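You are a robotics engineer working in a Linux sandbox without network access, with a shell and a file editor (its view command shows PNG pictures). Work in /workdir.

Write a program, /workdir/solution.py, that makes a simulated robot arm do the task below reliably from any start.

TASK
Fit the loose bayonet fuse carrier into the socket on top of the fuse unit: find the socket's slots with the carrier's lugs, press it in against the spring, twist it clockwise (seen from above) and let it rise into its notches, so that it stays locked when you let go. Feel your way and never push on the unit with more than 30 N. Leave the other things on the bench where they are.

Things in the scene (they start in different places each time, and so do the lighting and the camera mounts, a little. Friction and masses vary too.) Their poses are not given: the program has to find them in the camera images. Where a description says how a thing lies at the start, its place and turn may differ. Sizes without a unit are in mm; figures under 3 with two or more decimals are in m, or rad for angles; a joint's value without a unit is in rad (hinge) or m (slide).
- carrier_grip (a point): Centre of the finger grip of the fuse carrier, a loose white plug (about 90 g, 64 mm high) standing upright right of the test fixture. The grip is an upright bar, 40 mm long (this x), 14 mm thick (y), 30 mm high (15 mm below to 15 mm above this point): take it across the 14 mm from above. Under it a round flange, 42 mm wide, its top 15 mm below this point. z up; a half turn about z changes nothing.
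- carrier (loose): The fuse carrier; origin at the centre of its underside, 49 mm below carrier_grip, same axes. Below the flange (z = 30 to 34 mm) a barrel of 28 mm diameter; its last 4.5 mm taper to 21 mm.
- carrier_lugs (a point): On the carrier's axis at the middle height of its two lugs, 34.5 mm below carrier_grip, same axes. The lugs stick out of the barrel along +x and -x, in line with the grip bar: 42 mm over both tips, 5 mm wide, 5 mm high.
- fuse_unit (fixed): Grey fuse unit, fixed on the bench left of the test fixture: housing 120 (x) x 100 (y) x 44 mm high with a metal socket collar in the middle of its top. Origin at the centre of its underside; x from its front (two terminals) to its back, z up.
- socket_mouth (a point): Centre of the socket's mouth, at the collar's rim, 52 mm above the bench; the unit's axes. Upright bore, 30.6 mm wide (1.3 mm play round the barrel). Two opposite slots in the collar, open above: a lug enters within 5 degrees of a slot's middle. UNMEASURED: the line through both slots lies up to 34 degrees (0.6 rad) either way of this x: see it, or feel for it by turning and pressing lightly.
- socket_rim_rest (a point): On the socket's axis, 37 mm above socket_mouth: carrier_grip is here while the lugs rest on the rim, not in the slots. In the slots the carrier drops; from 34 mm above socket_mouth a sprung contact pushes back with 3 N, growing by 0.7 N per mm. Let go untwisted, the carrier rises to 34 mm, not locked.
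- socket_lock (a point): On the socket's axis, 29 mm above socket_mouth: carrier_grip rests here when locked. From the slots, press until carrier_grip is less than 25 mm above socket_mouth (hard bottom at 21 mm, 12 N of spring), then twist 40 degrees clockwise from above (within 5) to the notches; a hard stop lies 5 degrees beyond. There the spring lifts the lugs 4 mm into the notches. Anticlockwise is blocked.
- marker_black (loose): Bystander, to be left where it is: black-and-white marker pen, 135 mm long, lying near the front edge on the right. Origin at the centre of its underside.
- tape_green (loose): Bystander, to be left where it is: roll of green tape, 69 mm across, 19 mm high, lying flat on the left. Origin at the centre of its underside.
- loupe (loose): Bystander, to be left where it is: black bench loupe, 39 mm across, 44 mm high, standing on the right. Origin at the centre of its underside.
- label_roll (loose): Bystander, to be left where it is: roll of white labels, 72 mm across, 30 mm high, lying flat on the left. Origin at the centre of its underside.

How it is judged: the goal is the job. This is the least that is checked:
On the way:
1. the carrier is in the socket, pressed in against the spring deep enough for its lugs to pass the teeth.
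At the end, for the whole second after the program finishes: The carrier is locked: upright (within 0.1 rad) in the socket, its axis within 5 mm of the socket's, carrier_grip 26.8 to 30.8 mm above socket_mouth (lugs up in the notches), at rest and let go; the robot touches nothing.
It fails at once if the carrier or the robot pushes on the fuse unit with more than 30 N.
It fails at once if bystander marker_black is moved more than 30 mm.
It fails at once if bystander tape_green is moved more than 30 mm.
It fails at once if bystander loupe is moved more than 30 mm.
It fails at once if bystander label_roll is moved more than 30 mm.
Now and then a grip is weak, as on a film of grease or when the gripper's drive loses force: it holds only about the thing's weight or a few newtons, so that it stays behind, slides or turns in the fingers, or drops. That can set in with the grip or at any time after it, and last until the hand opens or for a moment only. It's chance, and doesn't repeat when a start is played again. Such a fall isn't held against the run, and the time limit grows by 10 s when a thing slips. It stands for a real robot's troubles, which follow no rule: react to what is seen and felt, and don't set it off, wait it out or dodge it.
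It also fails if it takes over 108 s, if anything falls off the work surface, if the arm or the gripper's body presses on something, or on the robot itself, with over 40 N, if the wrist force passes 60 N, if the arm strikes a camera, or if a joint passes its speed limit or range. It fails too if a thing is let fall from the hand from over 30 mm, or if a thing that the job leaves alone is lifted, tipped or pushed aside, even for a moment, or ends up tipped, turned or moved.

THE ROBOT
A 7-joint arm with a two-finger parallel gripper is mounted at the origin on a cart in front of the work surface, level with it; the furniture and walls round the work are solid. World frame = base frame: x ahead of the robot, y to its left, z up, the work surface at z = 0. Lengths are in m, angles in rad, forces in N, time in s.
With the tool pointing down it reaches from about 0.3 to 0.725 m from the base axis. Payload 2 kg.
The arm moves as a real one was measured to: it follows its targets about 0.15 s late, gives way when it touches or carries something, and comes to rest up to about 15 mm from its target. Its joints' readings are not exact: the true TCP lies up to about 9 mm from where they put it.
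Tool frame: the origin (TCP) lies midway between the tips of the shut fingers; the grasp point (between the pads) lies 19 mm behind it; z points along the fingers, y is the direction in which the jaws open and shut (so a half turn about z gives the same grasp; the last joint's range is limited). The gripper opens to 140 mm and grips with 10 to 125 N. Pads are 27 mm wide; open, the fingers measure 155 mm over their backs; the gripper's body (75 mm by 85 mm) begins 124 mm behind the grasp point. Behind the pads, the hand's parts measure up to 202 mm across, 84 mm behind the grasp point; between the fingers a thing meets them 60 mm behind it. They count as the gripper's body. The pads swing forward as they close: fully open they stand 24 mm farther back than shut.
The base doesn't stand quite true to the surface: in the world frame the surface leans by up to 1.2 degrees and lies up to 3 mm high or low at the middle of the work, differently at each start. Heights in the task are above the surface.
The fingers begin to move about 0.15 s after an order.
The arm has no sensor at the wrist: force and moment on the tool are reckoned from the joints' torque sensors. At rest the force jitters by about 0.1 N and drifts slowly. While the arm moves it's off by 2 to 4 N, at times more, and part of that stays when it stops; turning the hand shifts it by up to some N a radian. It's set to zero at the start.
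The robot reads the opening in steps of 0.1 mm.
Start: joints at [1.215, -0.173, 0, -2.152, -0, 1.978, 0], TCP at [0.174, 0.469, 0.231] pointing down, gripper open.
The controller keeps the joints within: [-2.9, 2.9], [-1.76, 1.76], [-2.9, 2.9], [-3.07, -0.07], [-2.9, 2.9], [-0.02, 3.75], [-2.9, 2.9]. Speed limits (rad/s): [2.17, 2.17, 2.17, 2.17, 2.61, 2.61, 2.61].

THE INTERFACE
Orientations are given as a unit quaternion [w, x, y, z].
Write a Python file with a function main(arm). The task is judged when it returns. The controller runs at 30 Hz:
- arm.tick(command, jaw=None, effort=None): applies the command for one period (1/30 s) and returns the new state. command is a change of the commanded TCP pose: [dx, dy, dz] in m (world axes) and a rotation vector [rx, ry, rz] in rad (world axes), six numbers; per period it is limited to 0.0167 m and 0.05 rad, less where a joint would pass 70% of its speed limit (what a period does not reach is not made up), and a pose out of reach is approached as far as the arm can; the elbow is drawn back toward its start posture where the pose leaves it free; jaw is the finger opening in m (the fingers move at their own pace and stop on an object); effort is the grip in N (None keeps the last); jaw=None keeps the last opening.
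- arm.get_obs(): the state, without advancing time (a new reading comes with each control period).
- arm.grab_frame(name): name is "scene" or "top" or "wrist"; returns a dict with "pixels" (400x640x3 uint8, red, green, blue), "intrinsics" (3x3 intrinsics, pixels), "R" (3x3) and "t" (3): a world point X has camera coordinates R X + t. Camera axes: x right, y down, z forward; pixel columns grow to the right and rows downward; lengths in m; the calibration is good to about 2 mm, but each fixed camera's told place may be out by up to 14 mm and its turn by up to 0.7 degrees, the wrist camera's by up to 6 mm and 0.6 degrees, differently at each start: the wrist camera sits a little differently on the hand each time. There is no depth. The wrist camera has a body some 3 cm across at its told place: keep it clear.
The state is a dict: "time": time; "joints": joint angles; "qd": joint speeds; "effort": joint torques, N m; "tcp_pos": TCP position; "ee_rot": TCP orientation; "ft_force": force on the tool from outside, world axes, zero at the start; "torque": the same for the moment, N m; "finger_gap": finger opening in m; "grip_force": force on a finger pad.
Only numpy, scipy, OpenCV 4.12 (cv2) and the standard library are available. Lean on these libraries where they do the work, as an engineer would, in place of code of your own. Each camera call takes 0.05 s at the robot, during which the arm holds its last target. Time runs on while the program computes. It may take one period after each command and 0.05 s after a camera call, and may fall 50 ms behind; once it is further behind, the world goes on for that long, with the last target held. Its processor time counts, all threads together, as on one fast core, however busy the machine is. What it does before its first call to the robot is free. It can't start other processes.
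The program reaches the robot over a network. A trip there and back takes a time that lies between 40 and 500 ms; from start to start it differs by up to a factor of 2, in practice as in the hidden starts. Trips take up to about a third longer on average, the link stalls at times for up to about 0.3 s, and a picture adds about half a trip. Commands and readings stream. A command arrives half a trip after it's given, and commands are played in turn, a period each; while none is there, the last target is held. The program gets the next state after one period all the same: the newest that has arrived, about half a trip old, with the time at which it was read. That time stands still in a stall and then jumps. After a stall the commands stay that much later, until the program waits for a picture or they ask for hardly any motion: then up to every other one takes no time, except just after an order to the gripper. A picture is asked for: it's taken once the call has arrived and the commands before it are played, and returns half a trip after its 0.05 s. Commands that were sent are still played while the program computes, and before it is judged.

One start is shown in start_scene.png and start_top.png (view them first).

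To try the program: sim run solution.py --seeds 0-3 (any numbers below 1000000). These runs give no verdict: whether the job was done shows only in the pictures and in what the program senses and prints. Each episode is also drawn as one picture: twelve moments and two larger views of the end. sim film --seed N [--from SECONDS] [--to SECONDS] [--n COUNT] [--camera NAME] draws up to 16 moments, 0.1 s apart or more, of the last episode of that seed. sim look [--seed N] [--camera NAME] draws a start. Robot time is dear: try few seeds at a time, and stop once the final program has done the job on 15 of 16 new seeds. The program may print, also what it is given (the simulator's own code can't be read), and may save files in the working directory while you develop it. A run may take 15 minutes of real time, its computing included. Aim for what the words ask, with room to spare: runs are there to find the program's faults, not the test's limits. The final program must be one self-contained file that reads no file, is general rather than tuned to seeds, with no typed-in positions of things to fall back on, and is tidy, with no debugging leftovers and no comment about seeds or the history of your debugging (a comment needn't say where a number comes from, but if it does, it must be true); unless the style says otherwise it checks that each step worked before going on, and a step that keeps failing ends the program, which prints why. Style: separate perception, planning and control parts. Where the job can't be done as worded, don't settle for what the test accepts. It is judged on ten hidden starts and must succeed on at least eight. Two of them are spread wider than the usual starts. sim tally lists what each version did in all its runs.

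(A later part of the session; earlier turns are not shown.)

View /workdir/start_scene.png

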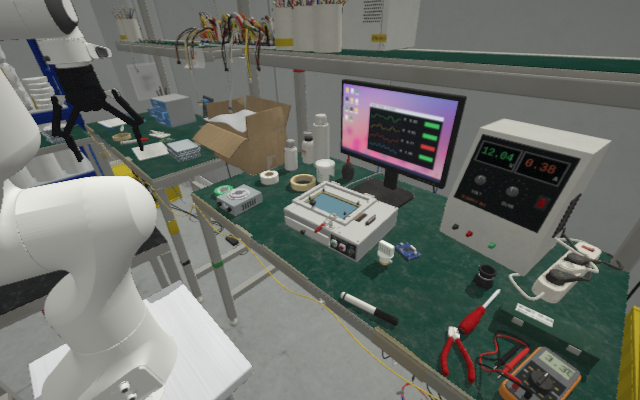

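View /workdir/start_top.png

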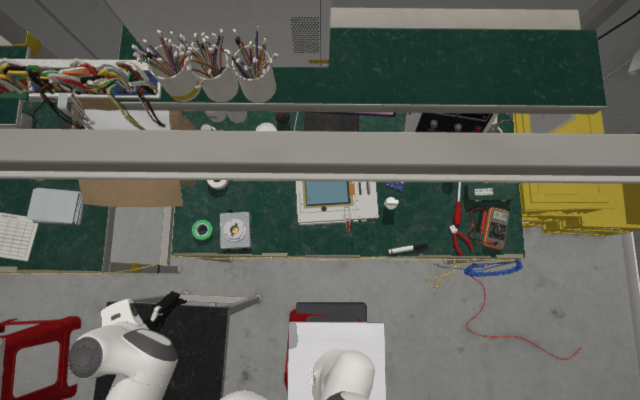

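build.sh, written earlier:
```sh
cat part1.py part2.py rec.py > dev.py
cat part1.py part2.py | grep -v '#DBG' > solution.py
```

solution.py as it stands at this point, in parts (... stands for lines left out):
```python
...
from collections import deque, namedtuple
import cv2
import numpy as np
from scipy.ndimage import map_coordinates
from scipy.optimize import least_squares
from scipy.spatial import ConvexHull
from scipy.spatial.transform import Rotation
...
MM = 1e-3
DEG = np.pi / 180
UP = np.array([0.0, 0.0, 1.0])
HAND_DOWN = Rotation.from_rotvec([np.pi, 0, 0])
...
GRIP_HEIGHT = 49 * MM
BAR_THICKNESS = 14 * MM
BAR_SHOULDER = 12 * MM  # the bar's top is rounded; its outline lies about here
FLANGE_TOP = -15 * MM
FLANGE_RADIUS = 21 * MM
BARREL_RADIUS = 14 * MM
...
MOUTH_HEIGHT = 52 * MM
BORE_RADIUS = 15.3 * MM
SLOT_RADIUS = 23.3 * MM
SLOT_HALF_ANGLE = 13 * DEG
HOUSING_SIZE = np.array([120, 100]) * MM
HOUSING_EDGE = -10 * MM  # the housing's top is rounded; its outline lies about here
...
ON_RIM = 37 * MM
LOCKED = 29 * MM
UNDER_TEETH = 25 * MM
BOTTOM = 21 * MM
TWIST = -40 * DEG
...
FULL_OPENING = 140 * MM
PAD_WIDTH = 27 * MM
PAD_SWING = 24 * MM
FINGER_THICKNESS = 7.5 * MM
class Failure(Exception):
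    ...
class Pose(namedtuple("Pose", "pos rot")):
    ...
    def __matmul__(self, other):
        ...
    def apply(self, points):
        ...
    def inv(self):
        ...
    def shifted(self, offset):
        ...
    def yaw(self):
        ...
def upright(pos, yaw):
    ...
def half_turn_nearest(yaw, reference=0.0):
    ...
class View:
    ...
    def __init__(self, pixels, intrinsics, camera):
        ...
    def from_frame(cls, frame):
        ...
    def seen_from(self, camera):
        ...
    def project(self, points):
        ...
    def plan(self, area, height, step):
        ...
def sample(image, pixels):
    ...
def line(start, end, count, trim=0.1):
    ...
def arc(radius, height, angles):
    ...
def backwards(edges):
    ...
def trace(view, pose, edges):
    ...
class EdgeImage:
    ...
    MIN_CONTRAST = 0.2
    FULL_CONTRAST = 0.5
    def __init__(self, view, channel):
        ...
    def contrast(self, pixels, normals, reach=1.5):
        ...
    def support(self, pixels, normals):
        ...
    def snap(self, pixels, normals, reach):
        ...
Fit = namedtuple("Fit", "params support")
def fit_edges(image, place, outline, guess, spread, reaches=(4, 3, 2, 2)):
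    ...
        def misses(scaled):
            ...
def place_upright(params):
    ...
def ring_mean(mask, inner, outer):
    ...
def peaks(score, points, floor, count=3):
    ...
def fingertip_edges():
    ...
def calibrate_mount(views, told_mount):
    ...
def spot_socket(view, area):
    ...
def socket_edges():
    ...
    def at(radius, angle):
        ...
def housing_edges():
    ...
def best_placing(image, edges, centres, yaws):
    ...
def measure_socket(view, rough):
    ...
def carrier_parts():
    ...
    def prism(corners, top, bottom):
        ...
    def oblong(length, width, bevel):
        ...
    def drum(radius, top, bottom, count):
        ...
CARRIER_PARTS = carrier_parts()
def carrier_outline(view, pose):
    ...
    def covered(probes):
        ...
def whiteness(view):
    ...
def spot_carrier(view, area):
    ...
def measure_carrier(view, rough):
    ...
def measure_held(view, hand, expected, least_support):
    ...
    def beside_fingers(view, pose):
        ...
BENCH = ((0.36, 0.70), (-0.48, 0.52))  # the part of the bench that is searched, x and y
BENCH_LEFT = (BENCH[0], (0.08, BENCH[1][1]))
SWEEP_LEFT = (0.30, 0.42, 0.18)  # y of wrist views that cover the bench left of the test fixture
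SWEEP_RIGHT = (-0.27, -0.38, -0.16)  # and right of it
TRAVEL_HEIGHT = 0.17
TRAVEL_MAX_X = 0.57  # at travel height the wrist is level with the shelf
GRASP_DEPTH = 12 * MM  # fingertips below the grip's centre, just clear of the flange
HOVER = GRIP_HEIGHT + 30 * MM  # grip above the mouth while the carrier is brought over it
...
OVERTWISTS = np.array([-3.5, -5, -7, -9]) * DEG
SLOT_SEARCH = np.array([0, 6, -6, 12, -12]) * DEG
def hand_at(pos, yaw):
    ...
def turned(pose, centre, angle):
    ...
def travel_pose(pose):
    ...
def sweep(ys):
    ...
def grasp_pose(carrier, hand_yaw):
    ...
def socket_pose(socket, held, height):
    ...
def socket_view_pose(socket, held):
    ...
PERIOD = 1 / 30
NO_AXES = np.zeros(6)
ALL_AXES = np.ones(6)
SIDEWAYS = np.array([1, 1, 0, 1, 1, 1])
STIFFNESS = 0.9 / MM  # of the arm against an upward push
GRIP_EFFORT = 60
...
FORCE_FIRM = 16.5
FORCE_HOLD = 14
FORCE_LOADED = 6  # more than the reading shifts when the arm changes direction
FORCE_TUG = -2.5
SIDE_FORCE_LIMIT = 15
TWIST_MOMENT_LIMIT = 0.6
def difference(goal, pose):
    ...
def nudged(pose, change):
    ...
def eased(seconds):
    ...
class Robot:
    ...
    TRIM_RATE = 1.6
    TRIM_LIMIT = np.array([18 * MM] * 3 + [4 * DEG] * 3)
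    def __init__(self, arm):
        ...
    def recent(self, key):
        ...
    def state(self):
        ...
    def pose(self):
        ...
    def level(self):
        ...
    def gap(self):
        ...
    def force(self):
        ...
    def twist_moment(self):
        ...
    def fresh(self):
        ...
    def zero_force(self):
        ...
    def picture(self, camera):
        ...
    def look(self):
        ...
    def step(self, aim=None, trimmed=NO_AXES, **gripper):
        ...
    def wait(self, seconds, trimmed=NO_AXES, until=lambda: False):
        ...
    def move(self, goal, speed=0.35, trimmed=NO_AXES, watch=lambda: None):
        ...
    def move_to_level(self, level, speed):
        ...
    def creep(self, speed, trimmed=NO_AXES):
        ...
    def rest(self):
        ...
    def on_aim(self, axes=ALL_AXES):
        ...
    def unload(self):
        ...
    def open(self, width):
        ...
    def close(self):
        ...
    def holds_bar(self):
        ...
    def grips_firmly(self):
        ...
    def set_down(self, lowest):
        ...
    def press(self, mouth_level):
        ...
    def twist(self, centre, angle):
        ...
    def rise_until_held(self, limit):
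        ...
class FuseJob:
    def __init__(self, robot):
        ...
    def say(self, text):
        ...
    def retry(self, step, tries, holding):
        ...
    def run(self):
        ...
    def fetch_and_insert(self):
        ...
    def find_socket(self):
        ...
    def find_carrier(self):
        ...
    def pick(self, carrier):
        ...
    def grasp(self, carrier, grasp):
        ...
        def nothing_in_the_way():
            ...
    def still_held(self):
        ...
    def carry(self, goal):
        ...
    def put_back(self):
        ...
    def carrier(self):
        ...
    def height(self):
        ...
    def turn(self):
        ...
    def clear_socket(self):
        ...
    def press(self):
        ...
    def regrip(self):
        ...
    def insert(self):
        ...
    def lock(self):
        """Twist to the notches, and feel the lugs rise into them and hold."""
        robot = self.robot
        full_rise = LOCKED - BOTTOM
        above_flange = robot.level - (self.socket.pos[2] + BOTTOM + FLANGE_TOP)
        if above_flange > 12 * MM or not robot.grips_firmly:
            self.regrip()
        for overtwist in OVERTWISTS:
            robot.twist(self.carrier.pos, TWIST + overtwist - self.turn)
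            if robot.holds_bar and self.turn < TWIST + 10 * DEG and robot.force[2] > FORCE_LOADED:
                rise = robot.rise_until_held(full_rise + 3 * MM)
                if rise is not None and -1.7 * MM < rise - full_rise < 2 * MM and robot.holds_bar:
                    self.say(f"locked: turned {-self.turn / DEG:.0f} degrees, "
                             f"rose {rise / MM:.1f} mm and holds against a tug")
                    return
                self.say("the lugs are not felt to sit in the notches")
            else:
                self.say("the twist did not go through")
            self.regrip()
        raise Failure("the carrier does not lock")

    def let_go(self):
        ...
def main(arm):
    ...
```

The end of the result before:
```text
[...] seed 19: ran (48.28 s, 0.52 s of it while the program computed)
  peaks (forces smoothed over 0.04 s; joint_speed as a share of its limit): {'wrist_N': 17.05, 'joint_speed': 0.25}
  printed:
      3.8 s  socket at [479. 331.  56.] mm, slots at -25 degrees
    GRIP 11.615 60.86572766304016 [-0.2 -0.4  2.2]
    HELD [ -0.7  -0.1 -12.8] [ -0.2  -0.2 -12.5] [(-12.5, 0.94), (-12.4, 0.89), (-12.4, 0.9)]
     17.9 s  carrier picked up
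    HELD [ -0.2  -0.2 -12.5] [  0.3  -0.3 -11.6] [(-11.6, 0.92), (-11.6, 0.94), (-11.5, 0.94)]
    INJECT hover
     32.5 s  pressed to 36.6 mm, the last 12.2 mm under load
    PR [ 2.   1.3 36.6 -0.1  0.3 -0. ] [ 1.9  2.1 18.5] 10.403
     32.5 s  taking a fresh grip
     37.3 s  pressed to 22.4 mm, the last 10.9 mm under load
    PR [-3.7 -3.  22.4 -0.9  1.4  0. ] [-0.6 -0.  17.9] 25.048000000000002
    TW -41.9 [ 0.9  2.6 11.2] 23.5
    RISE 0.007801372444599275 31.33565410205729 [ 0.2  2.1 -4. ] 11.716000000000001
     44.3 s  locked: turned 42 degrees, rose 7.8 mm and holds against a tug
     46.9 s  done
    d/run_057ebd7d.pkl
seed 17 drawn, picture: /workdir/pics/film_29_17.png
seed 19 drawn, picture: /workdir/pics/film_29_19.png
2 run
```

```bash
cd /workdir; sed -i 's/robot.twist(self.carrier.pos,/robot.twist(self.socket.pos,/' part2.py; cat >> inj.py <<'E'
if 'miss' in MODES:
    _ms2 = measure_socket
    def measure_socket(v, r):
        p = _ms2(v, r); INJ['m'] = INJ.get('m', 0) + 1
        return p.shifted(np.array([0, .009, 0])) if INJ['m'] in (2, 3) else p
E
sh build.sh; mk(){ (cat part1.py part2.py; echo "MODES='$1'.split(',')"; cat inj.py rec.py) > inj_$2.py; }
mk miss a; sim run inj_a.py --seeds 20 | grep -v -e MOUNT -e SOCK; cat solution.py
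```

```text
seed 20: ran (94.92 s, 0.87 s of it while the program computed)
  peaks (forces smoothed over 0.04 s; joint_speed as a share of its limit): {'wrist_N': 17.84, 'joint_speed': 0.3}
  printed:
      4.1 s  socket at [550. 307.  52.] mm, slots at -5 degrees
    CARR [ 509.8 -334.1   57.7  -62.9] 0.94
    CARR [ 507.2 -334.    59.8  -60.7] 0.94
    GRIP 11.413 60.90267062187195 [-0.3 -0.3  2.8]
    HELD [ -0.7   0.2 -12.8] [ -0.7   0.2 -10.2] [(-10.5, 0.92), (-10.2, 0.94), (-10.5, 0.94)]
     19.0 s  carrier picked up
    HELD [ -0.7   0.2 -10.2] [-0.2  0.1 -8.1] [(-8.1, 0.86), (-8.0, 0.86), (-8.0, 0.86)]
     32.9 s  pressed to 49.4 mm, the last 0.4 mm under load
    PR [ 1.4  0.8 49.4  0.2 -0.3 -0.2] [-3.9 -3.  18.1] 11.413
     32.9 s  the carrier does not go into the socket; trying again
    HELD [-0.2  0.1 -8.1] [-0.2  0.1 -8.5] [(-8.7, 0.9), (-8.5, 0.92), (-8.6, 0.92)]
     42.8 s  pressed to 49.5 mm, the last 0.4 mm under load
    PR [-0.3  0.3 49.5  0.2 -0.2 -0.2] [-4.2 -1.4 17.9] 11.413
     42.8 s  standing the carrier back on the bench
     55.5 s  the carrier does not go into the socket; trying again
    CARR [ 509.1 -335.6   59.4  -57.1] 0.93
    CARR [ 507.3 -334.6   59.9  -61.1] 0.93
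    GRIP 11.514 60.46496629714966 [ 0.7 -0.9  0.7]
    HELD [ -0.5   0.9 -14. ] [ -0.5   0.3 -11.7] [(-11.7, 0.92), (-11.4, 0.92), (-11.7, 0.9)]
     68.8 s  carrier picked up
    HELD [ -0.5   0.3 -11.7] [ 0.2  0.1 -9.3] [(-9.6, 0.84), (-9.3, 0.84), (-9.3, 0.86)]
     84.8 s  pressed to 21.3 mm, the last 11.8 mm under load
    PR [ 0.7  0.6 21.3 -0.1  0.4  0.1] [-2.9 -4.  18.6] 11.514
    TW -41.9 [-4.  -7.4 12.4] 21.8
    RISE 0.008342780989599993 30.15279144032408 [-2.4 -6.9 -4.3] 11.514
     90.8 s  locked: turned 42 degrees, rose 8.3 mm and holds against a tug
     93.4 s  done
    d/run_055cf4ab.pkl
seed 20 drawn, picture: /workdir/pics/film_30_20.png
1 run
"""Pick up the bayonet fuse carrier, find the socket's slots, press it in and lock it.

Parts: perception (model edges fitted to pictures), planning (hand poses),
control (motion and feel) and the task that strings them together.
"""
from collections import deque, namedtuple

import cv2
import numpy as np
from scipy.ndimage import map_coordinates
from scipy.optimize import least_squares
from scipy.spatial import ConvexHull
from scipy.spatial.transform import Rotation

cv2.setNumThreads(1)

MM = 1e-3
DEG = np.pi / 180
UP = np.array([0.0, 0.0, 1.0])
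HAND_DOWN = Rotation.from_rotvec([np.pi, 0, 0])

# Carrier, from the centre of its finger grip.
GRIP_HEIGHT = 49 * MM
BAR_THICKNESS = 14 * MM
BAR_SHOULDER = 12 * MM  # the bar's top is rounded; its outline lies about here
FLANGE_TOP = -15 * MM
FLANGE_RADIUS = 21 * MM
BARREL_RADIUS = 14 * MM

# Fuse unit, from the socket's mouth.
MOUTH_HEIGHT = 52 * MM
BORE_RADIUS = 15.3 * MM
SLOT_RADIUS = 23.3 * MM
SLOT_HALF_ANGLE = 13 * DEG
HOUSING_SIZE = np.array([120, 100]) * MM
HOUSING_EDGE = -10 * MM  # the housing's top is rounded; its outline lies about here

# Heights of the finger grip above the mouth, and the locking turn.
ON_RIM = 37 * MM
LOCKED = 29 * MM
UNDER_TEETH = 25 * MM
BOTTOM = 21 * MM
TWIST = -40 * DEG

# Gripper.
FULL_OPENING = 140 * MM
PAD_WIDTH = 27 * MM
PAD_SWING = 24 * MM
FINGER_THICKNESS = 7.5 * MM


class Failure(Exception):
    """A step did not work; the message says why."""


class Pose(namedtuple("Pose", "pos rot")):
    """A rigid transform: a position and a scipy Rotation."""

    def __matmul__(self, other):
        return Pose(self.apply(other.pos), self.rot * other.rot)

    def apply(self, points):
        return self.rot.apply(points) + self.pos

    def inv(self):
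        return Pose(-self.rot.inv().apply(self.pos), self.rot.inv())

    def shifted(self, offset):
        return Pose(self.pos + offset, self.rot)

    @property
    def yaw(self):
        x_axis = self.rot.apply([1, 0, 0])
        return np.arctan2(x_axis[1], x_axis[0])


def upright(pos, yaw):
    return Pose(np.array(pos, float), Rotation.from_rotvec(UP * yaw))


def half_turn_nearest(yaw, reference=0.0):
    """The yaw, changed by whole half turns to lie nearest to the reference."""
    return reference + (yaw - reference + np.pi / 2) % np.pi - np.pi / 2


# ======================================================================
# Perception
# ======================================================================

class View:
    """A picture and the pose of the camera that took it."""

    def __init__(self, pixels, intrinsics, camera):
        self.pixels, self.intrinsics, self.camera = pixels, intrinsics, camera
        self._axes = camera.rot.as_matrix()

    @classmethod
    def from_frame(cls, frame):
        to_camera = Pose(np.array(frame["t"]), Rotation.from_matrix(frame["R"]))
        return cls(frame["pixels"], np.array(frame["intrinsics"]), to_camera.inv())

    def seen_from(self, camera):
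        return View(self.pixels, self.intrinsics, camera)

    def project(self, points):
        rays = (points - self.camera.pos) @ self._axes @ self.intrinsics.T
        return rays[..., :2] / rays[..., 2:]

    def plan(self, area, height, step):
        """The picture resampled on a level plane, and the world point of each cell."""
        (x0, x1), (y0, y1) = area
        x, y = np.meshgrid(np.arange(x0, x1, step), np.arange(y0, y1, step), indexing="ij")
        points = np.dstack([x, y, np.full_like(x, height)])
        where = self.project(points).astype(np.float32)
        return cv2.remap(self.pixels, where, None, cv2.INTER_LINEAR), points


def sample(image, pixels):
    return map_coordinates(image, [pixels[..., 1], pixels[..., 0]], order=1, mode="nearest")


def line(start, end, count, trim=0.1):
    """Edge samples [point, tangent] along a line, leaving out its ends."""
    start, end = np.array(start, float), np.array(end, float)
    points = start + np.linspace(trim, 1 - trim, count)[:, None] * (end - start)
    tangent = (end - start) / np.linalg.norm(end - start)
    return np.stack([points, np.tile(tangent, (count, 1))], axis=1)


def arc(radius, height, angles):
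    """Edge samples [point, tangent] on a level circle, running anticlockwise."""
    cos, sin, zero = np.cos(angles), np.sin(angles), np.zeros_like(angles)
    return np.stack([np.c_[radius * cos, radius * sin, zero + height], np.c_[-sin, cos, zero]], axis=1)


def backwards(edges):
    return edges * np.array([1, -1])[:, None]


def trace(view, pose, edges):
    """Pixels of edge samples, and their unit normals to the left of the tangent."""
    pixels = view.project(pose.apply(edges[:, 0]))
    along = view.project(pose.apply(edges[:, 0] + 1e-4 * edges[:, 1])) - pixels
    along /= np.linalg.norm(along, axis=1, keepdims=True) + 1e-12
    return pixels, np.c_[along[:, 1], -along[:, 0]]


class EdgeImage:
    """One channel of a view, prepared for finding dark-to-bright steps."""

    MIN_CONTRAST = 0.2
    FULL_CONTRAST = 0.5

    def __init__(self, view, channel):
        self.view = view
        self.level = cv2.GaussianBlur(channel.astype(np.float32), (0, 0), 0.6)
        self.log = np.log(self.level + 10)

    def contrast(self, pixels, normals, reach=1.5):
        return sample(self.log, pixels + reach * normals) - sample(self.log, pixels - reach * normals)

    def support(self, pixels, normals):
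        """Mean agreement, -1 to 1, of edge samples with the picture."""
        return np.clip(self.contrast(pixels, normals) / self.FULL_CONTRAST, -1, 1).mean(axis=-1)

    def snap(self, pixels, normals, reach):
        """Signed distance along each normal to the best step near it, and whether there is one."""
        step = 0.25
        offsets = np.arange(-reach, reach + step, step)
        normals = normals[:, None]
        probes = pixels[:, None] + offsets[:, None] * normals
        slope = sample(self.level, probes + 0.75 * normals) - sample(self.level, probes - 0.75 * normals)
        best = np.argmax(slope * np.exp(-0.5 * (offsets / reach) ** 2), axis=1)
        near = np.abs(offsets - offsets[best, None]) <= 0.75
        best = np.argmax(np.where(near, slope, -np.inf), axis=1)
        contrast = self.contrast(probes[np.arange(len(best)), best], normals[:, 0])
        height, width = self.level.shape
        inside = np.all((pixels > reach) & (pixels < np.array([width, height]) - reach), axis=1)
        return offsets[best], inside & (contrast > self.MIN_CONTRAST) & (np.abs(offsets[best]) < reach)


Fit = namedtuple("Fit", "params support")


def fit_edges(image, place, outline, guess, spread, reaches=(4, 3, 2, 2)):
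    """Fit a model's edges, brighter on their left, to a picture.

    place(params) gives the model's pose and outline(view, pose) its visible edge samples;
    spread says how far each parameter may be expected to lie from the guess. The fit's
    support is the share of the samples that end up on an edge.
    """
    guess, spread = np.array(guess, float), np.array(spread, float)
    params, view = guess, image.view
    for reach in reaches:
        edges = outline(view, place(params))
        pixels, normals = trace(view, place(params), edges)
        offsets, found = image.snap(pixels, normals, reach)
        if found.sum() < 8:
            return Fit(params, 0.0)
        targets = pixels + offsets[:, None] * normals

        def misses(scaled):
            trial = view.project(place(guess + scaled * spread).apply(edges[:, 0]))
            return np.sum((trial - targets) * normals, axis=1)[found]

        solved = least_squares(lambda scaled: np.r_[misses(scaled), 0.5 * scaled], (params - guess) / spread,
                               loss="cauchy", f_scale=reach / 4, max_nfev=12, ftol=1e-4)
        params = guess + solved.x * spread
    return Fit(params, np.sum(np.abs(misses(solved.x)) < 1.0) / len(edges))


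def place_upright(params):
    return upright(params[:3], params[3])


def ring_mean(mask, inner, outer):
    """The mean of a mask over a ring round each cell; radii in cells."""
    size = int(outer)
    radius = np.hypot(*np.ogrid[-size:size + 1, -size:size + 1])
    kernel = ((radius >= inner) & (radius <= outer)).astype(np.float32)
    return cv2.filter2D(mask.astype(np.float32), -1, kernel / kernel.sum(), borderType=cv2.BORDER_CONSTANT)


def peaks(score, points, floor, count=3):
    """World points of the best local maxima of a score map."""
    rows, cols = np.nonzero((score >= cv2.dilate(score, np.ones((15, 15)))) & (score > floor))
    found = []
    for i in np.argsort(-score[rows, cols]):
        point = points[rows[i], cols[i]]
        if all(np.linalg.norm(point - other) > 15 * MM for other in found):
            found.append(point)
    return found[:count]


# ---- the wrist camera's place on the hand ----

def fingertip_edges():
    """Outline of the fully open fingertips as the wrist camera sees it, in the tool frame."""
    x, z = PAD_WIDTH / 2, -PAD_SWING
    inner, outer = FULL_OPENING / 2, FULL_OPENING / 2 + FINGER_THICKNESS
    corners = [(x, inner, z), (-x, inner, z), (-x, outer, z), (-x, outer, z - 25 * MM)]
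    one = np.concatenate([line(a, b, 12, 0.2) for a, b in zip(corners, corners[1:])])
    return np.concatenate([backwards(one), one * [1, -1, 1]])


def calibrate_mount(views, told_mount):
    """The camera's pose in the tool frame, corrected until the open fingertips fit the pictures.

    The fingers stay put in the picture and are darker than anything behind them, so the
    brightest of several pictures shows them best. None if they cannot be made out.
    """
    view = View(np.max([v.pixels for v in views], axis=0), views[0].intrinsics, told_mount)
    image, edges = EdgeImage(view, view.pixels.max(axis=2)), fingertip_edges()
    pixels, normals = trace(view, upright([0, 0, 0], 0), edges)
    across, along = np.arange(-10, 10.1, 0.7) * MM, np.arange(-8, 8.1, 2) * MM
    shifts = np.stack(np.meshgrid(across, across, along), axis=-1).reshape(-1, 1, 3)
    best = np.argmax(image.support(view.project(edges[:, 0] + shifts), normals))
    fit = fit_edges(image, place_upright, lambda *_: edges, [*shifts[best, 0], 0],
                    [5 * MM, 5 * MM, 5 * MM, 1 * DEG], reaches=(3, 2, 2))
    return place_upright(fit.params).inv() @ told_mount if fit.support > 0.6 else None


# ---- the socket ----

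def spot_socket(view, area):
    """Rough places of the socket's mouth: brass spots in the middle of a grey top, best first."""
    step = 2 * MM
    plan, points = view.plan(area, MOUTH_HEIGHT, step)
    hue, saturation, value = cv2.split(cv2.cvtColor(plan, cv2.COLOR_RGB2HSV))
    brass = (hue > 10) & (hue < 40) & (saturation > 60) & (value > 60)
    grey = (saturation < 60) & (value > 55)
    score = ring_mean(brass, 0, 11 * MM / step) * ring_mean(grey, 24 * MM / step, 46 * MM / step) ** 3
    return peaks(score, points, 0.2)


def socket_edges():
    """Rim of the bore and of its two slots, which lie along x."""
    def at(radius, angle):
        return radius * np.cos(angle), radius * np.sin(angle), 0

    half = SLOT_HALF_ANGLE
    one = np.concatenate([
        line(at(BORE_RADIUS, -half), at(SLOT_RADIUS, -half), 8, 0.25),
        arc(SLOT_RADIUS, 0, np.linspace(-0.6, 0.6, 6) * half),
        line(at(SLOT_RADIUS, half), at(BORE_RADIUS, half), 8, 0.25),
        arc(BORE_RADIUS, 0, np.linspace(1.6 * half, np.pi - 1.6 * half, 24))])
    return backwards(np.concatenate([one, one * [-1, -1, 1]]))


def housing_edges():
    x, y = HOUSING_SIZE / 2
    corners = [(x, y, HOUSING_EDGE), (-x, y, HOUSING_EDGE), (-x, -y, HOUSING_EDGE), (x, -y, HOUSING_EDGE)]
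    return np.concatenate([line(corners[i - 1], corners[i], 20) for i in range(4)])


def best_placing(image, edges, centres, yaws):
    """The [x, y, z, yaw] among the given ones at which the edges agree best with the picture."""
    trials = []
    for yaw in yaws:
        pose = upright(centres[0], yaw)
        _, normals = trace(image.view, pose, edges)
        support = image.support(image.view.project(pose.rot.apply(edges[:, 0]) + centres[:, None]), normals)
        trials.append((support.max(), *centres[np.argmax(support)], yaw))
    return np.array(max(trials)[1:])


def measure_socket(view, rough):
    """Pose of the socket's mouth from a wrist view above it, or None if it does not fit the picture.

    The housing's outline gives the place, and the rim the line through the slots. That line
    is the pose's x, pointing away from the robot.
    """
    image = EdgeImage(view, view.pixels[..., 0])
    spots = spot_socket(view, [(c - 90 * MM, c + 90 * MM) for c in rough[:2]])
    if not spots:
        return None
    across = np.arange(-4, 4.1, 1.0) * MM
    offsets = np.stack(np.meshgrid(across, across, [0]), axis=-1).reshape(-1, 3)
    rim, housing = socket_edges(), housing_edges()
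    slots = best_placing(image, rim, spots[0] + offsets, np.arange(-90, 90, 4) * DEG)

    sight = (view.camera.pos - slots[:3]) / (view.camera.pos[2] - slots[2])
    centres = slots[:3] + np.arange(-20, 21, 4)[:, None] * MM * sight
    guess = best_placing(image, housing, centres, slots[3] + np.arange(-44, 45, 2) * DEG)
< truncated lines 358-642 >
...:
        self.wait(0.35)
        self.wait(1.0, until=lambda: np.abs(self.recent("qd")).max() < 0.025)

    def on_aim(self, axes=ALL_AXES):
        error = np.abs(difference(self.aim, self.pose)) * axes
        return error[:3].max() < 1 * MM and error[3:].max() < 0.7 * DEG

    def unload(self):
        """Stop pushing or pulling: send the arm to the level it has."""
        self.move_to_level(self.level - self.trim[2], speed=0.06)

    # ---- gripping ----

    def open(self, width):
        self.step(jaw=width)
        if not self.wait(2.5, until=lambda: abs(self.gap - width) < 2 * MM):
            raise Failure("the fingers do not reach the opening asked for")

    def close(self):
        self.step(jaw=0.0, effort=GRIP_EFFORT)
        self.wait(0.4)
        self.wait(1.5, until=lambda: self.holds_bar and np.ptp(self.recent("finger_gap")) < 0.2 * MM)
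        self.wait(0.2)

    @property
    def holds_bar(self):
        """The pads, which give a little, lie flat on something as thick as the grip bar."""
        return BAR_THICKNESS - 7 * MM < self.gap < BAR_THICKNESS + 1.5 * MM

    @property
    def grips_firmly(self):
        return self.holds_bar and self.state["grip_force"] > GRIP_EFFORT / 2

    # ---- feeling ----

    def set_down(self, lowest):
        """Lower what is held until it touches, or the hand is at the lowest level."""
        self.zero_force()
        while self.holds_bar and self.force[2] < FORCE_LOADED and self.level > lowest:
            self.creep(-15 * MM, SIDEWAYS)
        self.unload()

    def press(self, mouth_level):
        """Go down until something resists firmly; returns how far it gave way under load.

        mouth_level is the hand's level when the barrel enters the bore. Above it the hand is
        steered onto its line, pausing a while if need be; below it the bore guides the carrier.
        """
        unloaded_at, patience = self.level, 2.0
        while self.force[2] < FORCE_FIRM:
            above, push = self.level - mouth_level, self.force[2]
            if above < -50 * MM or np.linalg.norm(self.force[:2]) > SIDE_FORCE_LIMIT:
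                raise Failure("the carrier does not meet the socket as it should")
            if push < FORCE_LOADED:
                unloaded_at = self.level
            free = above > -3 * MM and push < FORCE_LOADED
            speed = 18 * MM if free else np.clip(1.3 * (20 - push), 4, 15) * MM
            if free and above < 12 * MM and not self.on_aim(SIDEWAYS) and patience > 0:
                speed, patience = 2 * MM, patience - PERIOD
            self.creep(-speed, SIDEWAYS if free else NO_AXES)
        self.wait(0.3)
        give = unloaded_at - self.level
        self.move(self.aim.shifted(max(self.force[2] - FORCE_HOLD, 0) / STIFFNESS * UP))
        return give

    def twist(self, centre, angle):
        """Turn about an upright axis while keeping the spring pressed.

        The turn ends early if it is blocked, the fingers are forced open or the pressure is lost.
        """
        bottom, moment_zero, done = self.level, self.twist_moment, 0.0
        for progress in np.r_[eased(0.6 + abs(angle) / (18 * DEG)), np.ones(15)]:
            ease_off = 2 * MM * max(self.force[2] - FORCE_HOLD, 0)
            push_back = 4 * max(self.level - bottom - 1 * MM, 0)
            self.aim = turned(self.aim, centre, angle * (progress - done))
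            self.creep(ease_off - push_back)
            done = progress
            blocked = abs(self.twist_moment - moment_zero) > TWIST_MOMENT_LIMIT
            if blocked or not self.holds_bar or self.force[2] < FORCE_LOADED:
                for _ in range(4):
                    self.step(turned(self.aim, centre, (self.pose.yaw - self.aim.yaw) / 2))
                self.rest()
                return

    def rise_until_held(self, limit):
        """Let the spring lift the hand, then tug; returns the rise, or None if nothing holds it down."""
        start = self.level
        while self.force[2] > FORCE_TUG:
            if self.level - start > limit:
                return None
            self.creep(np.clip(1.2 * (self.force[2] + 6), 5, 14) * MM)
        self.wait(0.3)
        return self.level - start


# ======================================================================
# The task
# ======================================================================

class FuseJob:
    def __init__(self, robot):
        self.robot = robot
        self.socket = None
        self.held = None  # the carrier's grip in the tool frame
        self.picked_at = None  # the hand's pose when it took the carrier

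    def say(self, text):
        print(f"{self.robot.state['time']:5.1f} s  {text}")

    def retry(self, step, tries, holding):
        """Run a step until it works, for as long as the hand holds the carrier, or not, as it must."""
        for left in reversed(range(tries)):
            try:
                return step()
            except Failure as failure:
                if not left or self.robot.holds_bar != holding:
                    raise
                self.say(f"{failure}; trying again")

    def run(self):
        self.find_socket()
        self.retry(self.fetch_and_insert, 3, holding=False)
        self.lock()
        self.let_go()

    def fetch_and_insert(self):
        self.pick(self.find_carrier())
        self.carry(socket_view_pose(self.socket, self.held))
        try:
            self.retry(self.insert, 2, holding=True)
        except Failure:
            if self.robot.holds_bar:
                self.put_back()
            raise

    # ---- finding things ----

    def find_socket(self):
        """Find the socket, and on the way the wrist camera's true place on the hand."""
        robot = self.robot
        spots = spot_socket(robot.picture("top"), BENCH_LEFT)
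        lead = [travel_pose(hand_at(spot + [40 * MM, 0, 0], 0)) for spot in spots[:1]]
        views = [robot.first_view]
        for station in lead + sweep(SWEEP_LEFT):
            robot.move(station)
            view, hand = robot.look()
            views.append(view)
            mount = calibrate_mount(views, robot.told_mount)
            if mount is None:
                self.say("the fingertips cannot be made out in the wrist picture")
                continue
            robot.mount, view = mount, view.seen_from(hand @ mount)
            for spot in spot_socket(view, BENCH_LEFT):
                self.socket = measure_socket(view, spot)
                if self.socket is not None:
                    self.say(f"socket at {np.round(self.socket.pos / MM)} mm, "
                             f"slots at {self.socket.yaw / DEG:.0f} degrees")
                    return
        raise Failure("the socket is not to be seen on the bench")

    def find_carrier(self):
        """Look for the carrier right of the fixture; once it has been held, first below the hand."""
        robot = self.robot
        stations = sweep(SWEEP_RIGHT)
        if self.held is not None:
            self.clear_socket()
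            stations = sweep([robot.aim.pos[1]]) + stations
        if robot.aim.pos[2] < TRAVEL_HEIGHT - 5 * MM:
            robot.move(travel_pose(robot.aim))
        robot.step(jaw=FULL_OPENING)
        for station in stations:
            robot.move(station)
            view, _ = robot.look()
            for spot in spot_carrier(view, BENCH):
                carrier = measure_carrier(view, spot)
                if carrier is not None:
                    return carrier
        raise Failure("no upright carrier is to be seen on the bench")

    # ---- picking up and carrying ----

    def pick(self, carrier):
        robot = self.robot
        hand_yaw = np.arctan2(carrier.pos[1], carrier.pos[0]) / 2
        for _ in range(4):
            robot.step(jaw=70 * MM)
            robot.move(grasp_pose(carrier, hand_yaw).shifted(70 * MM * UP))
            carrier, hand_yaw = measure_carrier(robot.look()[0], carrier.pos), robot.aim.yaw
            if carrier is None:
                raise Failure("the carrier cannot be made out from close by")
            grasp = grasp_pose(carrier, hand_yaw)
            try:
                self.grasp(carrier, grasp)
                self.say("carrier picked up")
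                return
            except Failure as failure:
                self.say(str(failure))
                robot.open(34 * MM)
                robot.move(grasp.shifted(55 * MM * UP), speed=0.15)
        raise Failure("the carrier cannot be picked up")

    def grasp(self, carrier, grasp):
        """Grip the bar, lift a little and see that the carrier has come along."""
        robot = self.robot

        def nothing_in_the_way():
            if robot.force[2] > 9:
                raise Failure("the fingers met something on the way down")

        robot.step(jaw=34 * MM)
        robot.move(grasp.shifted(45 * MM * UP))
        robot.wait(0.4)
        robot.zero_force()
        robot.move(grasp.shifted(3 * MM * UP), speed=0.05, trimmed=SIDEWAYS, watch=nothing_in_the_way)
        robot.wait(0.4, SIDEWAYS)
        robot.step(grasp)
        robot.wait(2.5, ALL_AXES, until=robot.on_aim)
        robot.close()
        if not robot.grips_firmly:
            raise Failure("the fingers have no firm hold of the bar")

        expected = Pose(robot.pose.inv().apply(carrier.pos), HAND_DOWN)
        robot.move(grasp.shifted(22 * MM * UP), speed=0.04, trimmed=SIDEWAYS)
        held = measure_held(*robot.look(), expected, least_support=0.7)
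        if not robot.grips_firmly or held is None or held.pos[2] - expected.pos[2] > 6 * MM:
            robot.set_down(grasp.pos[2] + 3 * MM)
            raise Failure("the carrier slips in the fingers")
        self.held, self.picked_at = held, grasp

    def still_held(self):
        if not self.robot.holds_bar:
            raise Failure("the carrier has dropped from the fingers")

    def carry(self, goal):
        """Go up to travel height and over to above a pose."""
        robot = self.robot
        robot.move(travel_pose(robot.aim), speed=0.2, watch=self.still_held)
        robot.move(travel_pose(goal), watch=self.still_held)

    def put_back(self):
        """Stand the carrier where it came from, so that it straightens and can be taken afresh."""
        robot = self.robot
        self.say("standing the carrier back on the bench")
        self.clear_socket()
        self.carry(self.picked_at)
        robot.move(self.picked_at.shifted(40 * MM * UP), speed=0.2, watch=self.still_held)
        robot.rest()
        robot.set_down(self.picked_at.pos[2] - 3 * MM)
        robot.open(34 * MM)
        robot.move_to_level(robot.aim.pos[2] + 45 * MM, speed=0.15)

    # ---- in the socket ----

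    @property
    def carrier(self):
        """Pose of the carrier's grip, if it has not slid in the fingers."""
        return self.robot.pose @ self.held

    @property
    def height(self):
        return self.carrier.pos[2] - self.socket.pos[2]

    @property
    def turn(self):
        return half_turn_nearest(self.carrier.yaw - self.socket.yaw)

    def clear_socket(self):
        """Go straight up to where the carrier clears the unit, if the hand is lower."""
        level = socket_pose(self.socket, self.held, HOVER).pos[2]
        if self.robot.aim.pos[2] < level:
            self.robot.move_to_level(level, speed=0.08)

    def press(self):
        give = self.robot.press(socket_pose(self.socket, self.held, GRIP_HEIGHT).pos[2])
        self.say(f"pressed to {self.height / MM:.1f} mm, the last {give / MM:.1f} mm under load")
        return give

    def regrip(self):
        """Open the fingers a little, press the carrier down by its flange and grip it afresh."""
        robot = self.robot
        self.say("taking a fresh grip")
        robot.unload()
        robot.open(25 * MM)
        self.held = Pose(np.r_[self.held.pos[:2], FLANGE_TOP], self.held.rot)
        give = self.press()
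        robot.close()
        if not robot.holds_bar:
            raise Failure("the carrier is no longer between the fingers")
        return give

    def insert(self):
        """Look again, bring the lugs into the slots and press the carrier to the bottom."""
        robot = self.robot
        self.clear_socket()
        robot.move(socket_view_pose(self.socket, self.held), speed=0.25, watch=self.still_held)
        view, hand = robot.look()
        self.held = measure_held(view, hand, self.held, least_support=0.55) or self.held
        seen = measure_socket(view, self.socket.pos) or self.socket
        robot.move(socket_pose(seen, self.held, HOVER), speed=0.25, watch=self.still_held)
        robot.wait(0.4)
        robot.zero_force()
        for turn in SLOT_SEARCH:
            self.socket = turned(seen, seen.pos, turn)
            if turn:
                self.say("the lugs rest on the rim; feeling for the slots")
                robot.unload()
                robot.move(socket_pose(self.socket, self.held, self.height + 4 * MM), speed=0.06)
                robot.rest()
            give = self.press()
            if not robot.holds_bar:
                if self.height < ON_RIM + 5 * MM:
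                    raise Failure("the carrier has dropped beside the socket")
                give = self.regrip()
            if give > 6 * MM or self.height < UNDER_TEETH + 2 * MM:
                return
            if self.height > ON_RIM + 8 * MM:
                break
        self.socket = seen
        raise Failure("the carrier does not go into the socket")

    def lock(self):
        """Twist to the notches, and feel the lugs rise into them and hold."""
        robot = self.robot
        full_rise = LOCKED - BOTTOM
        above_flange = robot.level - (self.socket.pos[2] + BOTTOM + FLANGE_TOP)
        if above_flange > 12 * MM or not robot.grips_firmly:
            self.regrip()
        for overtwist in OVERTWISTS:
            robot.twist(self.socket.pos, TWIST + overtwist - self.turn)
            if robot.holds_bar and self.turn < TWIST + 10 * DEG and robot.force[2] > FORCE_LOADED:
                rise = robot.rise_until_held(full_rise + 3 * MM)
                if rise is not None and -1.7 * MM < rise - full_rise < 2 * MM and robot.holds_bar:
                    self.say(f"locked: turned {-self.turn / DEG:.0f} degrees, "
                             f"rose {rise / MM:.1f} mm and holds against a tug")
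                    return
                self.say("the lugs are not felt to sit in the notches")
            else:
                self.say("the twist did not go through")
            self.regrip()
        raise Failure("the carrier does not lock")

    def let_go(self):
        robot = self.robot
        robot.unload()
        robot.open(50 * MM)
        robot.move(robot.aim.shifted(60 * MM * UP), speed=0.12)
        robot.rest()


def main(arm):
    job = FuseJob(Robot(arm))
    try:
        job.run()
        job.say("done")
    except Failure as failure:
        job.say(f"gave up: {failure}")
```

```bash
cd /workdir; grep -n "DBG\|print(" solution.py; sim run solution.py --seeds 5000-5007
```

```text
717:        print(f"{self.robot.state['time']:5.1f} s  {text}")
seed 5000: ran (43.85 s, 0.33 s of it while the program computed)
  peaks (forces smoothed over 0.04 s; joint_speed as a share of its limit): {'wrist_N': 17.77, 'joint_speed': 0.31}
  printed:
      4.1 s  socket at [529. 289.  53.] mm, slots at -36 degrees
     18.6 s  carrier picked up
     33.8 s  pressed to 20.7 mm, the last 9.1 mm under load
     39.7 s  locked: turned 42 degrees, rose 8.0 mm and holds against a tug
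     42.4 s  done
seed 5001: ran (44.43 s, 0.33 s of it while the program computed)
  peaks (forces smoothed over 0.04 s; joint_speed as a share of its limit): {'wrist_N': 18.13, 'joint_speed': 0.27}
  printed:
      3.8 s  socket at [514. 380.  59.] mm, slots at 21 degrees
     18.2 s  carrier picked up
     34.2 s  pressed to 25.7 mm, the last 8.8 mm under load
     40.2 s  locked: turned 42 degrees, rose 8.0 mm and holds against a tug
     43.0 s  done
seed 5002: ran (50.7 s, 0.38 s of it while the program computed)
  peaks (forces smoothed over 0.04 s; joint_speed as a share of its limit): {'wrist_N': 16.62, 'joint_speed': 0.29}
  printed:
      3.9 s  socket at [496. 294.  56.] mm, slots at -23 degrees
     16.8 s  the fingers have no firm hold of the bar
     25.2 s  carrier picked up
     40.7 s  pressed to 20.7 mm, the last 10.6 mm under load
     46.6 s  locked: turned 42 degrees, rose 8.3 mm and holds against a tug
     49.3 s  done
seed 5003: ran (42.49 s, 0.32 s of it while the program computed)
  peaks (forces smoothed over 0.04 s; joint_speed as a share of its limit): {'wrist_N': 16.94, 'joint_speed': 0.33}
  printed:
      3.9 s  socket at [487. 223.  52.] mm, slots at -11 degrees
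     18.5 s  carrier picked up
     32.6 s  pressed to 22.2 mm, the last 11.4 mm under load
     38.4 s  locked: turned 42 degrees, rose 8.2 mm and holds against a tug
     41.1 s  done
seed 5004: ran (43.76 s, 0.27 s of it while the program computed)
  peaks (forces smoothed over 0.04 s; joint_speed as a share of its limit): {'wrist_N': 16.86, 'joint_speed': 0.57}
  printed:
      4.1 s  socket at [543. 288.  54.] mm, slots at -26 degrees
     18.2 s  carrier picked up
     33.5 s  pressed to 22.1 mm, the last 10.6 mm under load
     39.5 s  locked: turned 43 degrees, rose 7.0 mm and holds against a tug
     42.3 s  done
seed 5005: ran (44.68 s, 0.33 s of it while the program computed)
  peaks (forces smoothed over 0.04 s; joint_speed as a share of its limit): {'wrist_N': 15.32, 'joint_speed': 0.28}
  printed:
      4.0 s  socket at [544. 317.  55.] mm, slots at 30 degrees
     18.3 s  carrier picked up
     34.1 s  pressed to 24.5 mm, the last 12.8 mm under load
     40.3 s  locked: turned 42 degrees, rose 8.3 mm and holds against a tug
     43.2 s  done
seed 5006: ran (44.43 s, 0.29 s of it while the program computed)
  peaks (forces smoothed over 0.04 s; joint_speed as a share of its limit): {'wrist_N': 18.16, 'joint_speed': 0.29}
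  printed:
      4.1 s  socket at [513. 257.  52.] mm, slots at -3 degrees
     18.5 s  carrier picked up
     34.2 s  pressed to 20.7 mm, the last 10.1 mm under load
     40.1 s  locked: turned 42 degrees, rose 8.2 mm and holds against a tug
     42.9 s  done
seed 5007: ran (43.71 s, 0.3 s of it while the program computed)
  peaks (forces smoothed over 0.04 s; joint_speed as a share of its limit): {'wrist_N': 16.99, 'joint_speed': 0.33}
  printed:
      4.2 s  socket at [553. 223.  53.] mm, slots at -29 degrees
     18.4 s  carrier picked up
     33.4 s  pressed to 21.3 mm, the last 11.2 mm under load
     39.5 s  locked: turned 42 degrees, rose 8.4 mm and holds against a tug
     42.3 s  done
seed 5000 drawn, picture: /workdir/pics/film_38_5000.png
seed 5001 drawn, picture: /workdir/pics/film_38_5001.png
seed 5002 drawn, picture: /workdir/pics/film_38_5002.png
seed 5003 drawn, picture: /workdir/pics/film_38_5003.png
seed 5004 drawn, picture: /workdir/pics/film_38_5004.png
seed 5005 drawn, picture: /workdir/pics/film_38_5005.png
seed 5006 drawn, picture: /workdir/pics/film_38_5006.png
seed 5007 drawn, picture: /workdir/pics/film_38_5007.png
8 run
```

```bash
cd /workdir; sim run solution.py --seeds 5008-5015 | tee last.txt; python3 - <<'E'
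import cv2,numpy as np,glob
t=[]
for s in range(5000,5016):
    im=cv2.imread(glob.glob(f'pics/film_*_{s}.png')[0]);c=im[675+60:675+400,130:520].copy();cv2.putText(c,str(s),(5,20),0,.7,(0,255,255),2);t.append(c)
cv2.imwrite('m.png',np.vstack([np.hstack(t[i:i+4]) for i in range(0,16,4)]))
E
sim tally
```

View /workdir/m.png

```text
seed 5008: ran (48.3 s, 1.07 s of it while the program computed)
  peaks (forces smoothed over 0.04 s; joint_speed as a share of its limit): {'wrist_N': 17.06, 'joint_speed': 0.23}
  printed:
      4.0 s  socket at [554. 306.  52.] mm, slots at -29 degrees
     22.8 s  carrier picked up
     38.1 s  pressed to 20.7 mm, the last 10.4 mm under load
     44.0 s  locked: turned 42 degrees, rose 8.2 mm and holds against a tug
     46.8 s  done
seed 5009: ran (43.89 s, 0.33 s of it while the program computed)
  peaks (forces smoothed over 0.04 s; joint_speed as a share of its limit): {'wrist_N': 19.0, 'joint_speed': 0.27}
  printed:
      3.8 s  socket at [456. 276.  49.] mm, slots at -13 degrees
     18.4 s  carrier picked up
     33.8 s  pressed to 20.4 mm, the last 9.4 mm under load
     39.8 s  locked: turned 42 degrees, rose 7.8 mm and holds against a tug
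     42.4 s  done
seed 5010: ran (42.89 s, 0.33 s of it while the program computed)
  peaks (forces smoothed over 0.04 s; joint_speed as a share of its limit): {'wrist_N': 16.98, 'joint_speed': 0.31}
  printed:
      4.0 s  socket at [524. 288.  54.] mm, slots at 15 degrees
     17.1 s  carrier picked up
     33.0 s  pressed to 22.4 mm, the last 10.8 mm under load
     38.8 s  locked: turned 42 degrees, rose 7.8 mm and holds against a tug
     41.5 s  done
seed 5011: ran (52.93 s, 0.34 s of it while the program computed)
  peaks (forces smoothed over 0.04 s; joint_speed as a share of its limit): {'wrist_N': 17.21, 'joint_speed': 0.25}
  printed:
      3.8 s  socket at [499. 317.  52.] mm, slots at 26 degrees
     19.4 s  the carrier slips in the fingers
     27.6 s  carrier picked up
     43.1 s  pressed to 21.9 mm, the last 10.5 mm under load
     48.9 s  locked: turned 42 degrees, rose 7.7 mm and holds against a tug
     51.5 s  done
seed 5012: ran (44.81 s, 0.36 s of it while the program computed)
  peaks (forces smoothed over 0.04 s; joint_speed as a share of its limit): {'wrist_N': 18.44, 'joint_speed': 0.37}
  printed:
      4.1 s  socket at [522. 280.  54.] mm, slots at -6 degrees
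     18.6 s  carrier picked up
     34.5 s  pressed to 21.1 mm, the last 11.5 mm under load
     40.5 s  locked: turned 43 degrees, rose 7.9 mm and holds against a tug
     43.3 s  done
seed 5013: ran (43.55 s, 0.3 s of it while the program computed)
  peaks (forces smoothed over 0.04 s; joint_speed as a share of its limit): {'wrist_N': 17.93, 'joint_speed': 0.52}
  printed:
      3.9 s  socket at [479. 350.  58.] mm, slots at -14 degrees
     18.2 s  carrier picked up
     33.3 s  pressed to 21.4 mm, the last 10.2 mm under load
     39.3 s  locked: turned 42 degrees, rose 7.9 mm and holds against a tug
     42.1 s  done
seed 5014: ran (43.77 s, 0.23 s of it while the program computed)
  peaks (forces smoothed over 0.04 s; joint_speed as a share of its limit): {'wrist_N': 17.38, 'joint_speed': 0.33}
  printed:
      4.0 s  socket at [552. 319.  53.] mm, slots at 16 degrees
     18.1 s  carrier picked up
     33.6 s  pressed to 22.4 mm, the last 10.5 mm under load
     39.8 s  locked: turned 42 degrees, rose 8.4 mm and holds against a tug
     42.3 s  done
seed 5015: ran (43.54 s, 0.27 s of it while the program computed)
  peaks (forces smoothed over 0.04 s; joint_speed as a share of its limit): {'wrist_N': 16.09, 'joint_speed': 0.38}
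  printed:
      4.0 s  socket at [505. 293.  53.] mm, slots at -9 degrees
     17.9 s  carrier picked up
     33.1 s  pressed to 21.3 mm, the last 11.4 mm under load
     39.2 s  locked: turned 43 degrees, rose 7.6 mm and holds against a tug
     42.1 s  done
seed 5008 drawn, picture: /workdir/pics/film_46_5008.png
seed 5009 drawn, picture: /workdir/pics/film_46_5009.png
seed 5010 drawn, picture: /workdir/pics/film_46_5010.png
seed 5011 drawn, picture: /workdir/pics/film_46_5011.png
seed 5012 drawn, picture: /workdir/pics/film_46_5012.png
seed 5013 drawn, picture: /workdir/pics/film_46_5013.png
seed 5014 drawn, picture: /workdir/pics/film_46_5014.png
seed 5015 drawn, picture: /workdir/pics/film_46_5015.png
8 run
versions 1-3: 3 runs
version 4, dev.py: 4 runs, on seeds 2-5; peak wrist force 25 N, highest fall 3 mm, largest shift of a thing to be left alone 0 mm
version 5, dev.py: 8 runs, on seeds 2,6-12; peak wrist force 18 N, highest fall 0 mm, largest shift of a thing to be left alone 0 mm
version 6, inj_a.py: 1 runs, on seeds 13; peak wrist force 17 N, highest fall 2 mm, largest shift of a thing to be left alone 0 mm
version 7, inj_b.py: 1 runs, on seeds 14; peak wrist force 21 N, highest fall 0 mm, largest shift of a thing to be left alone 0 mm
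version 8, inj_c.py: 1 runs, on seeds 15; peak wrist force 4 N, highest fall 93 mm, largest shift of a thing to be left alone 0 mm
version 9, inj_d.py: 1 runs, on seeds 16; peak wrist force 4 N, highest fall 92 mm, largest shift of a thing to be left alone 0 mm
version 10, dev.py: 6 runs, on seeds 100-101,127,129,131-132; peak wrist force 18 N, highest fall 0 mm, largest shift of a thing to be left alone 0 mm
version 11, inj_a.py: 1 runs, on seeds 17; peak wrist force 17 N, highest fall 11 mm, largest shift of a thing to be left alone 0 mm
version 12, inj_b.py: 1 runs, on seeds 18; peak wrist force 18 N, highest fall 0 mm, largest shift of a thing to be left alone 0 mm
version 13, inj_a.py: 2 runs, on seeds 17,19; peak wrist force 19 N, highest fall 3 mm, largest shift of a thing to be left alone 0 mm
version 14, inj_a.py: 1 runs, on seeds 20; peak wrist force 18 N, highest fall 0 mm, largest shift of a thing to be left alone 0 mm
version 15, solution.py as it stands: 16 runs, on seeds 5000-5015; peak wrist force 19 N, highest fall 0 mm, largest shift of a thing to be left alone 0 mm
```

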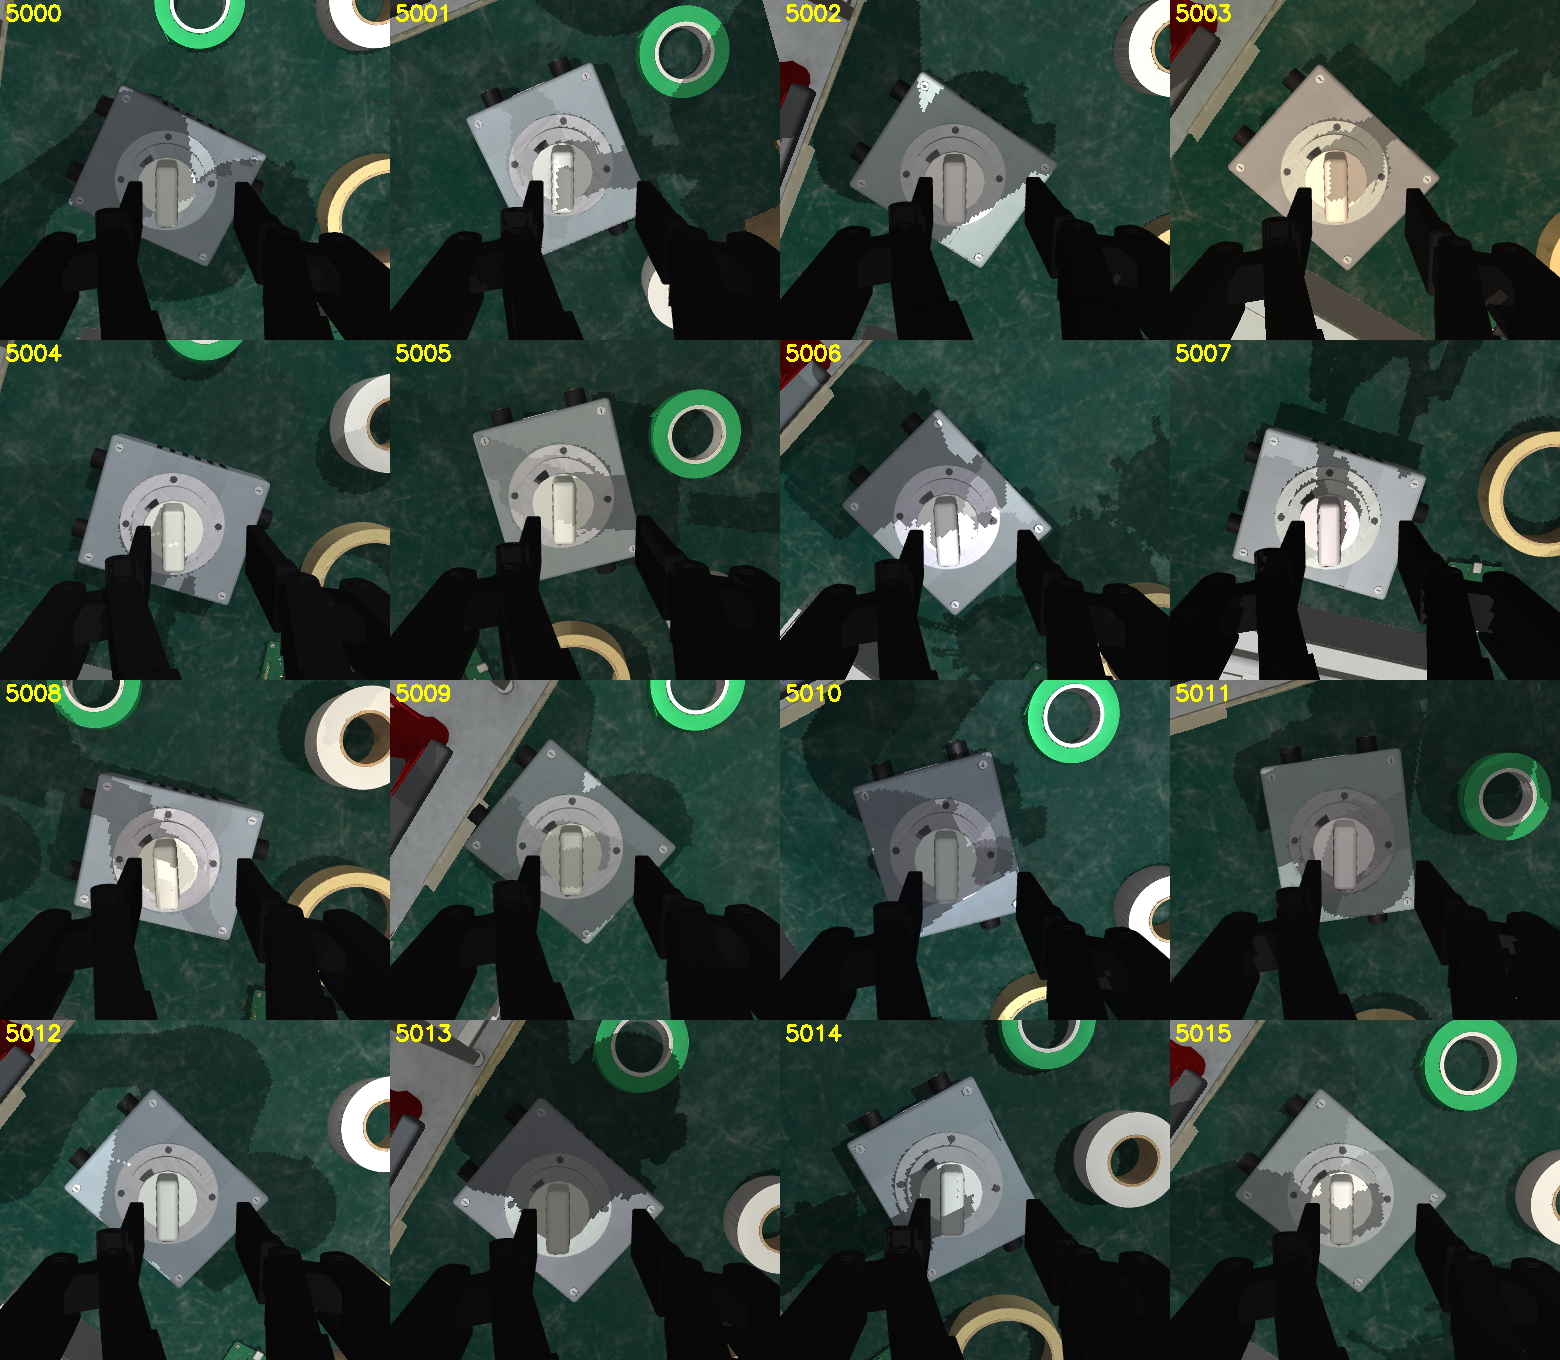

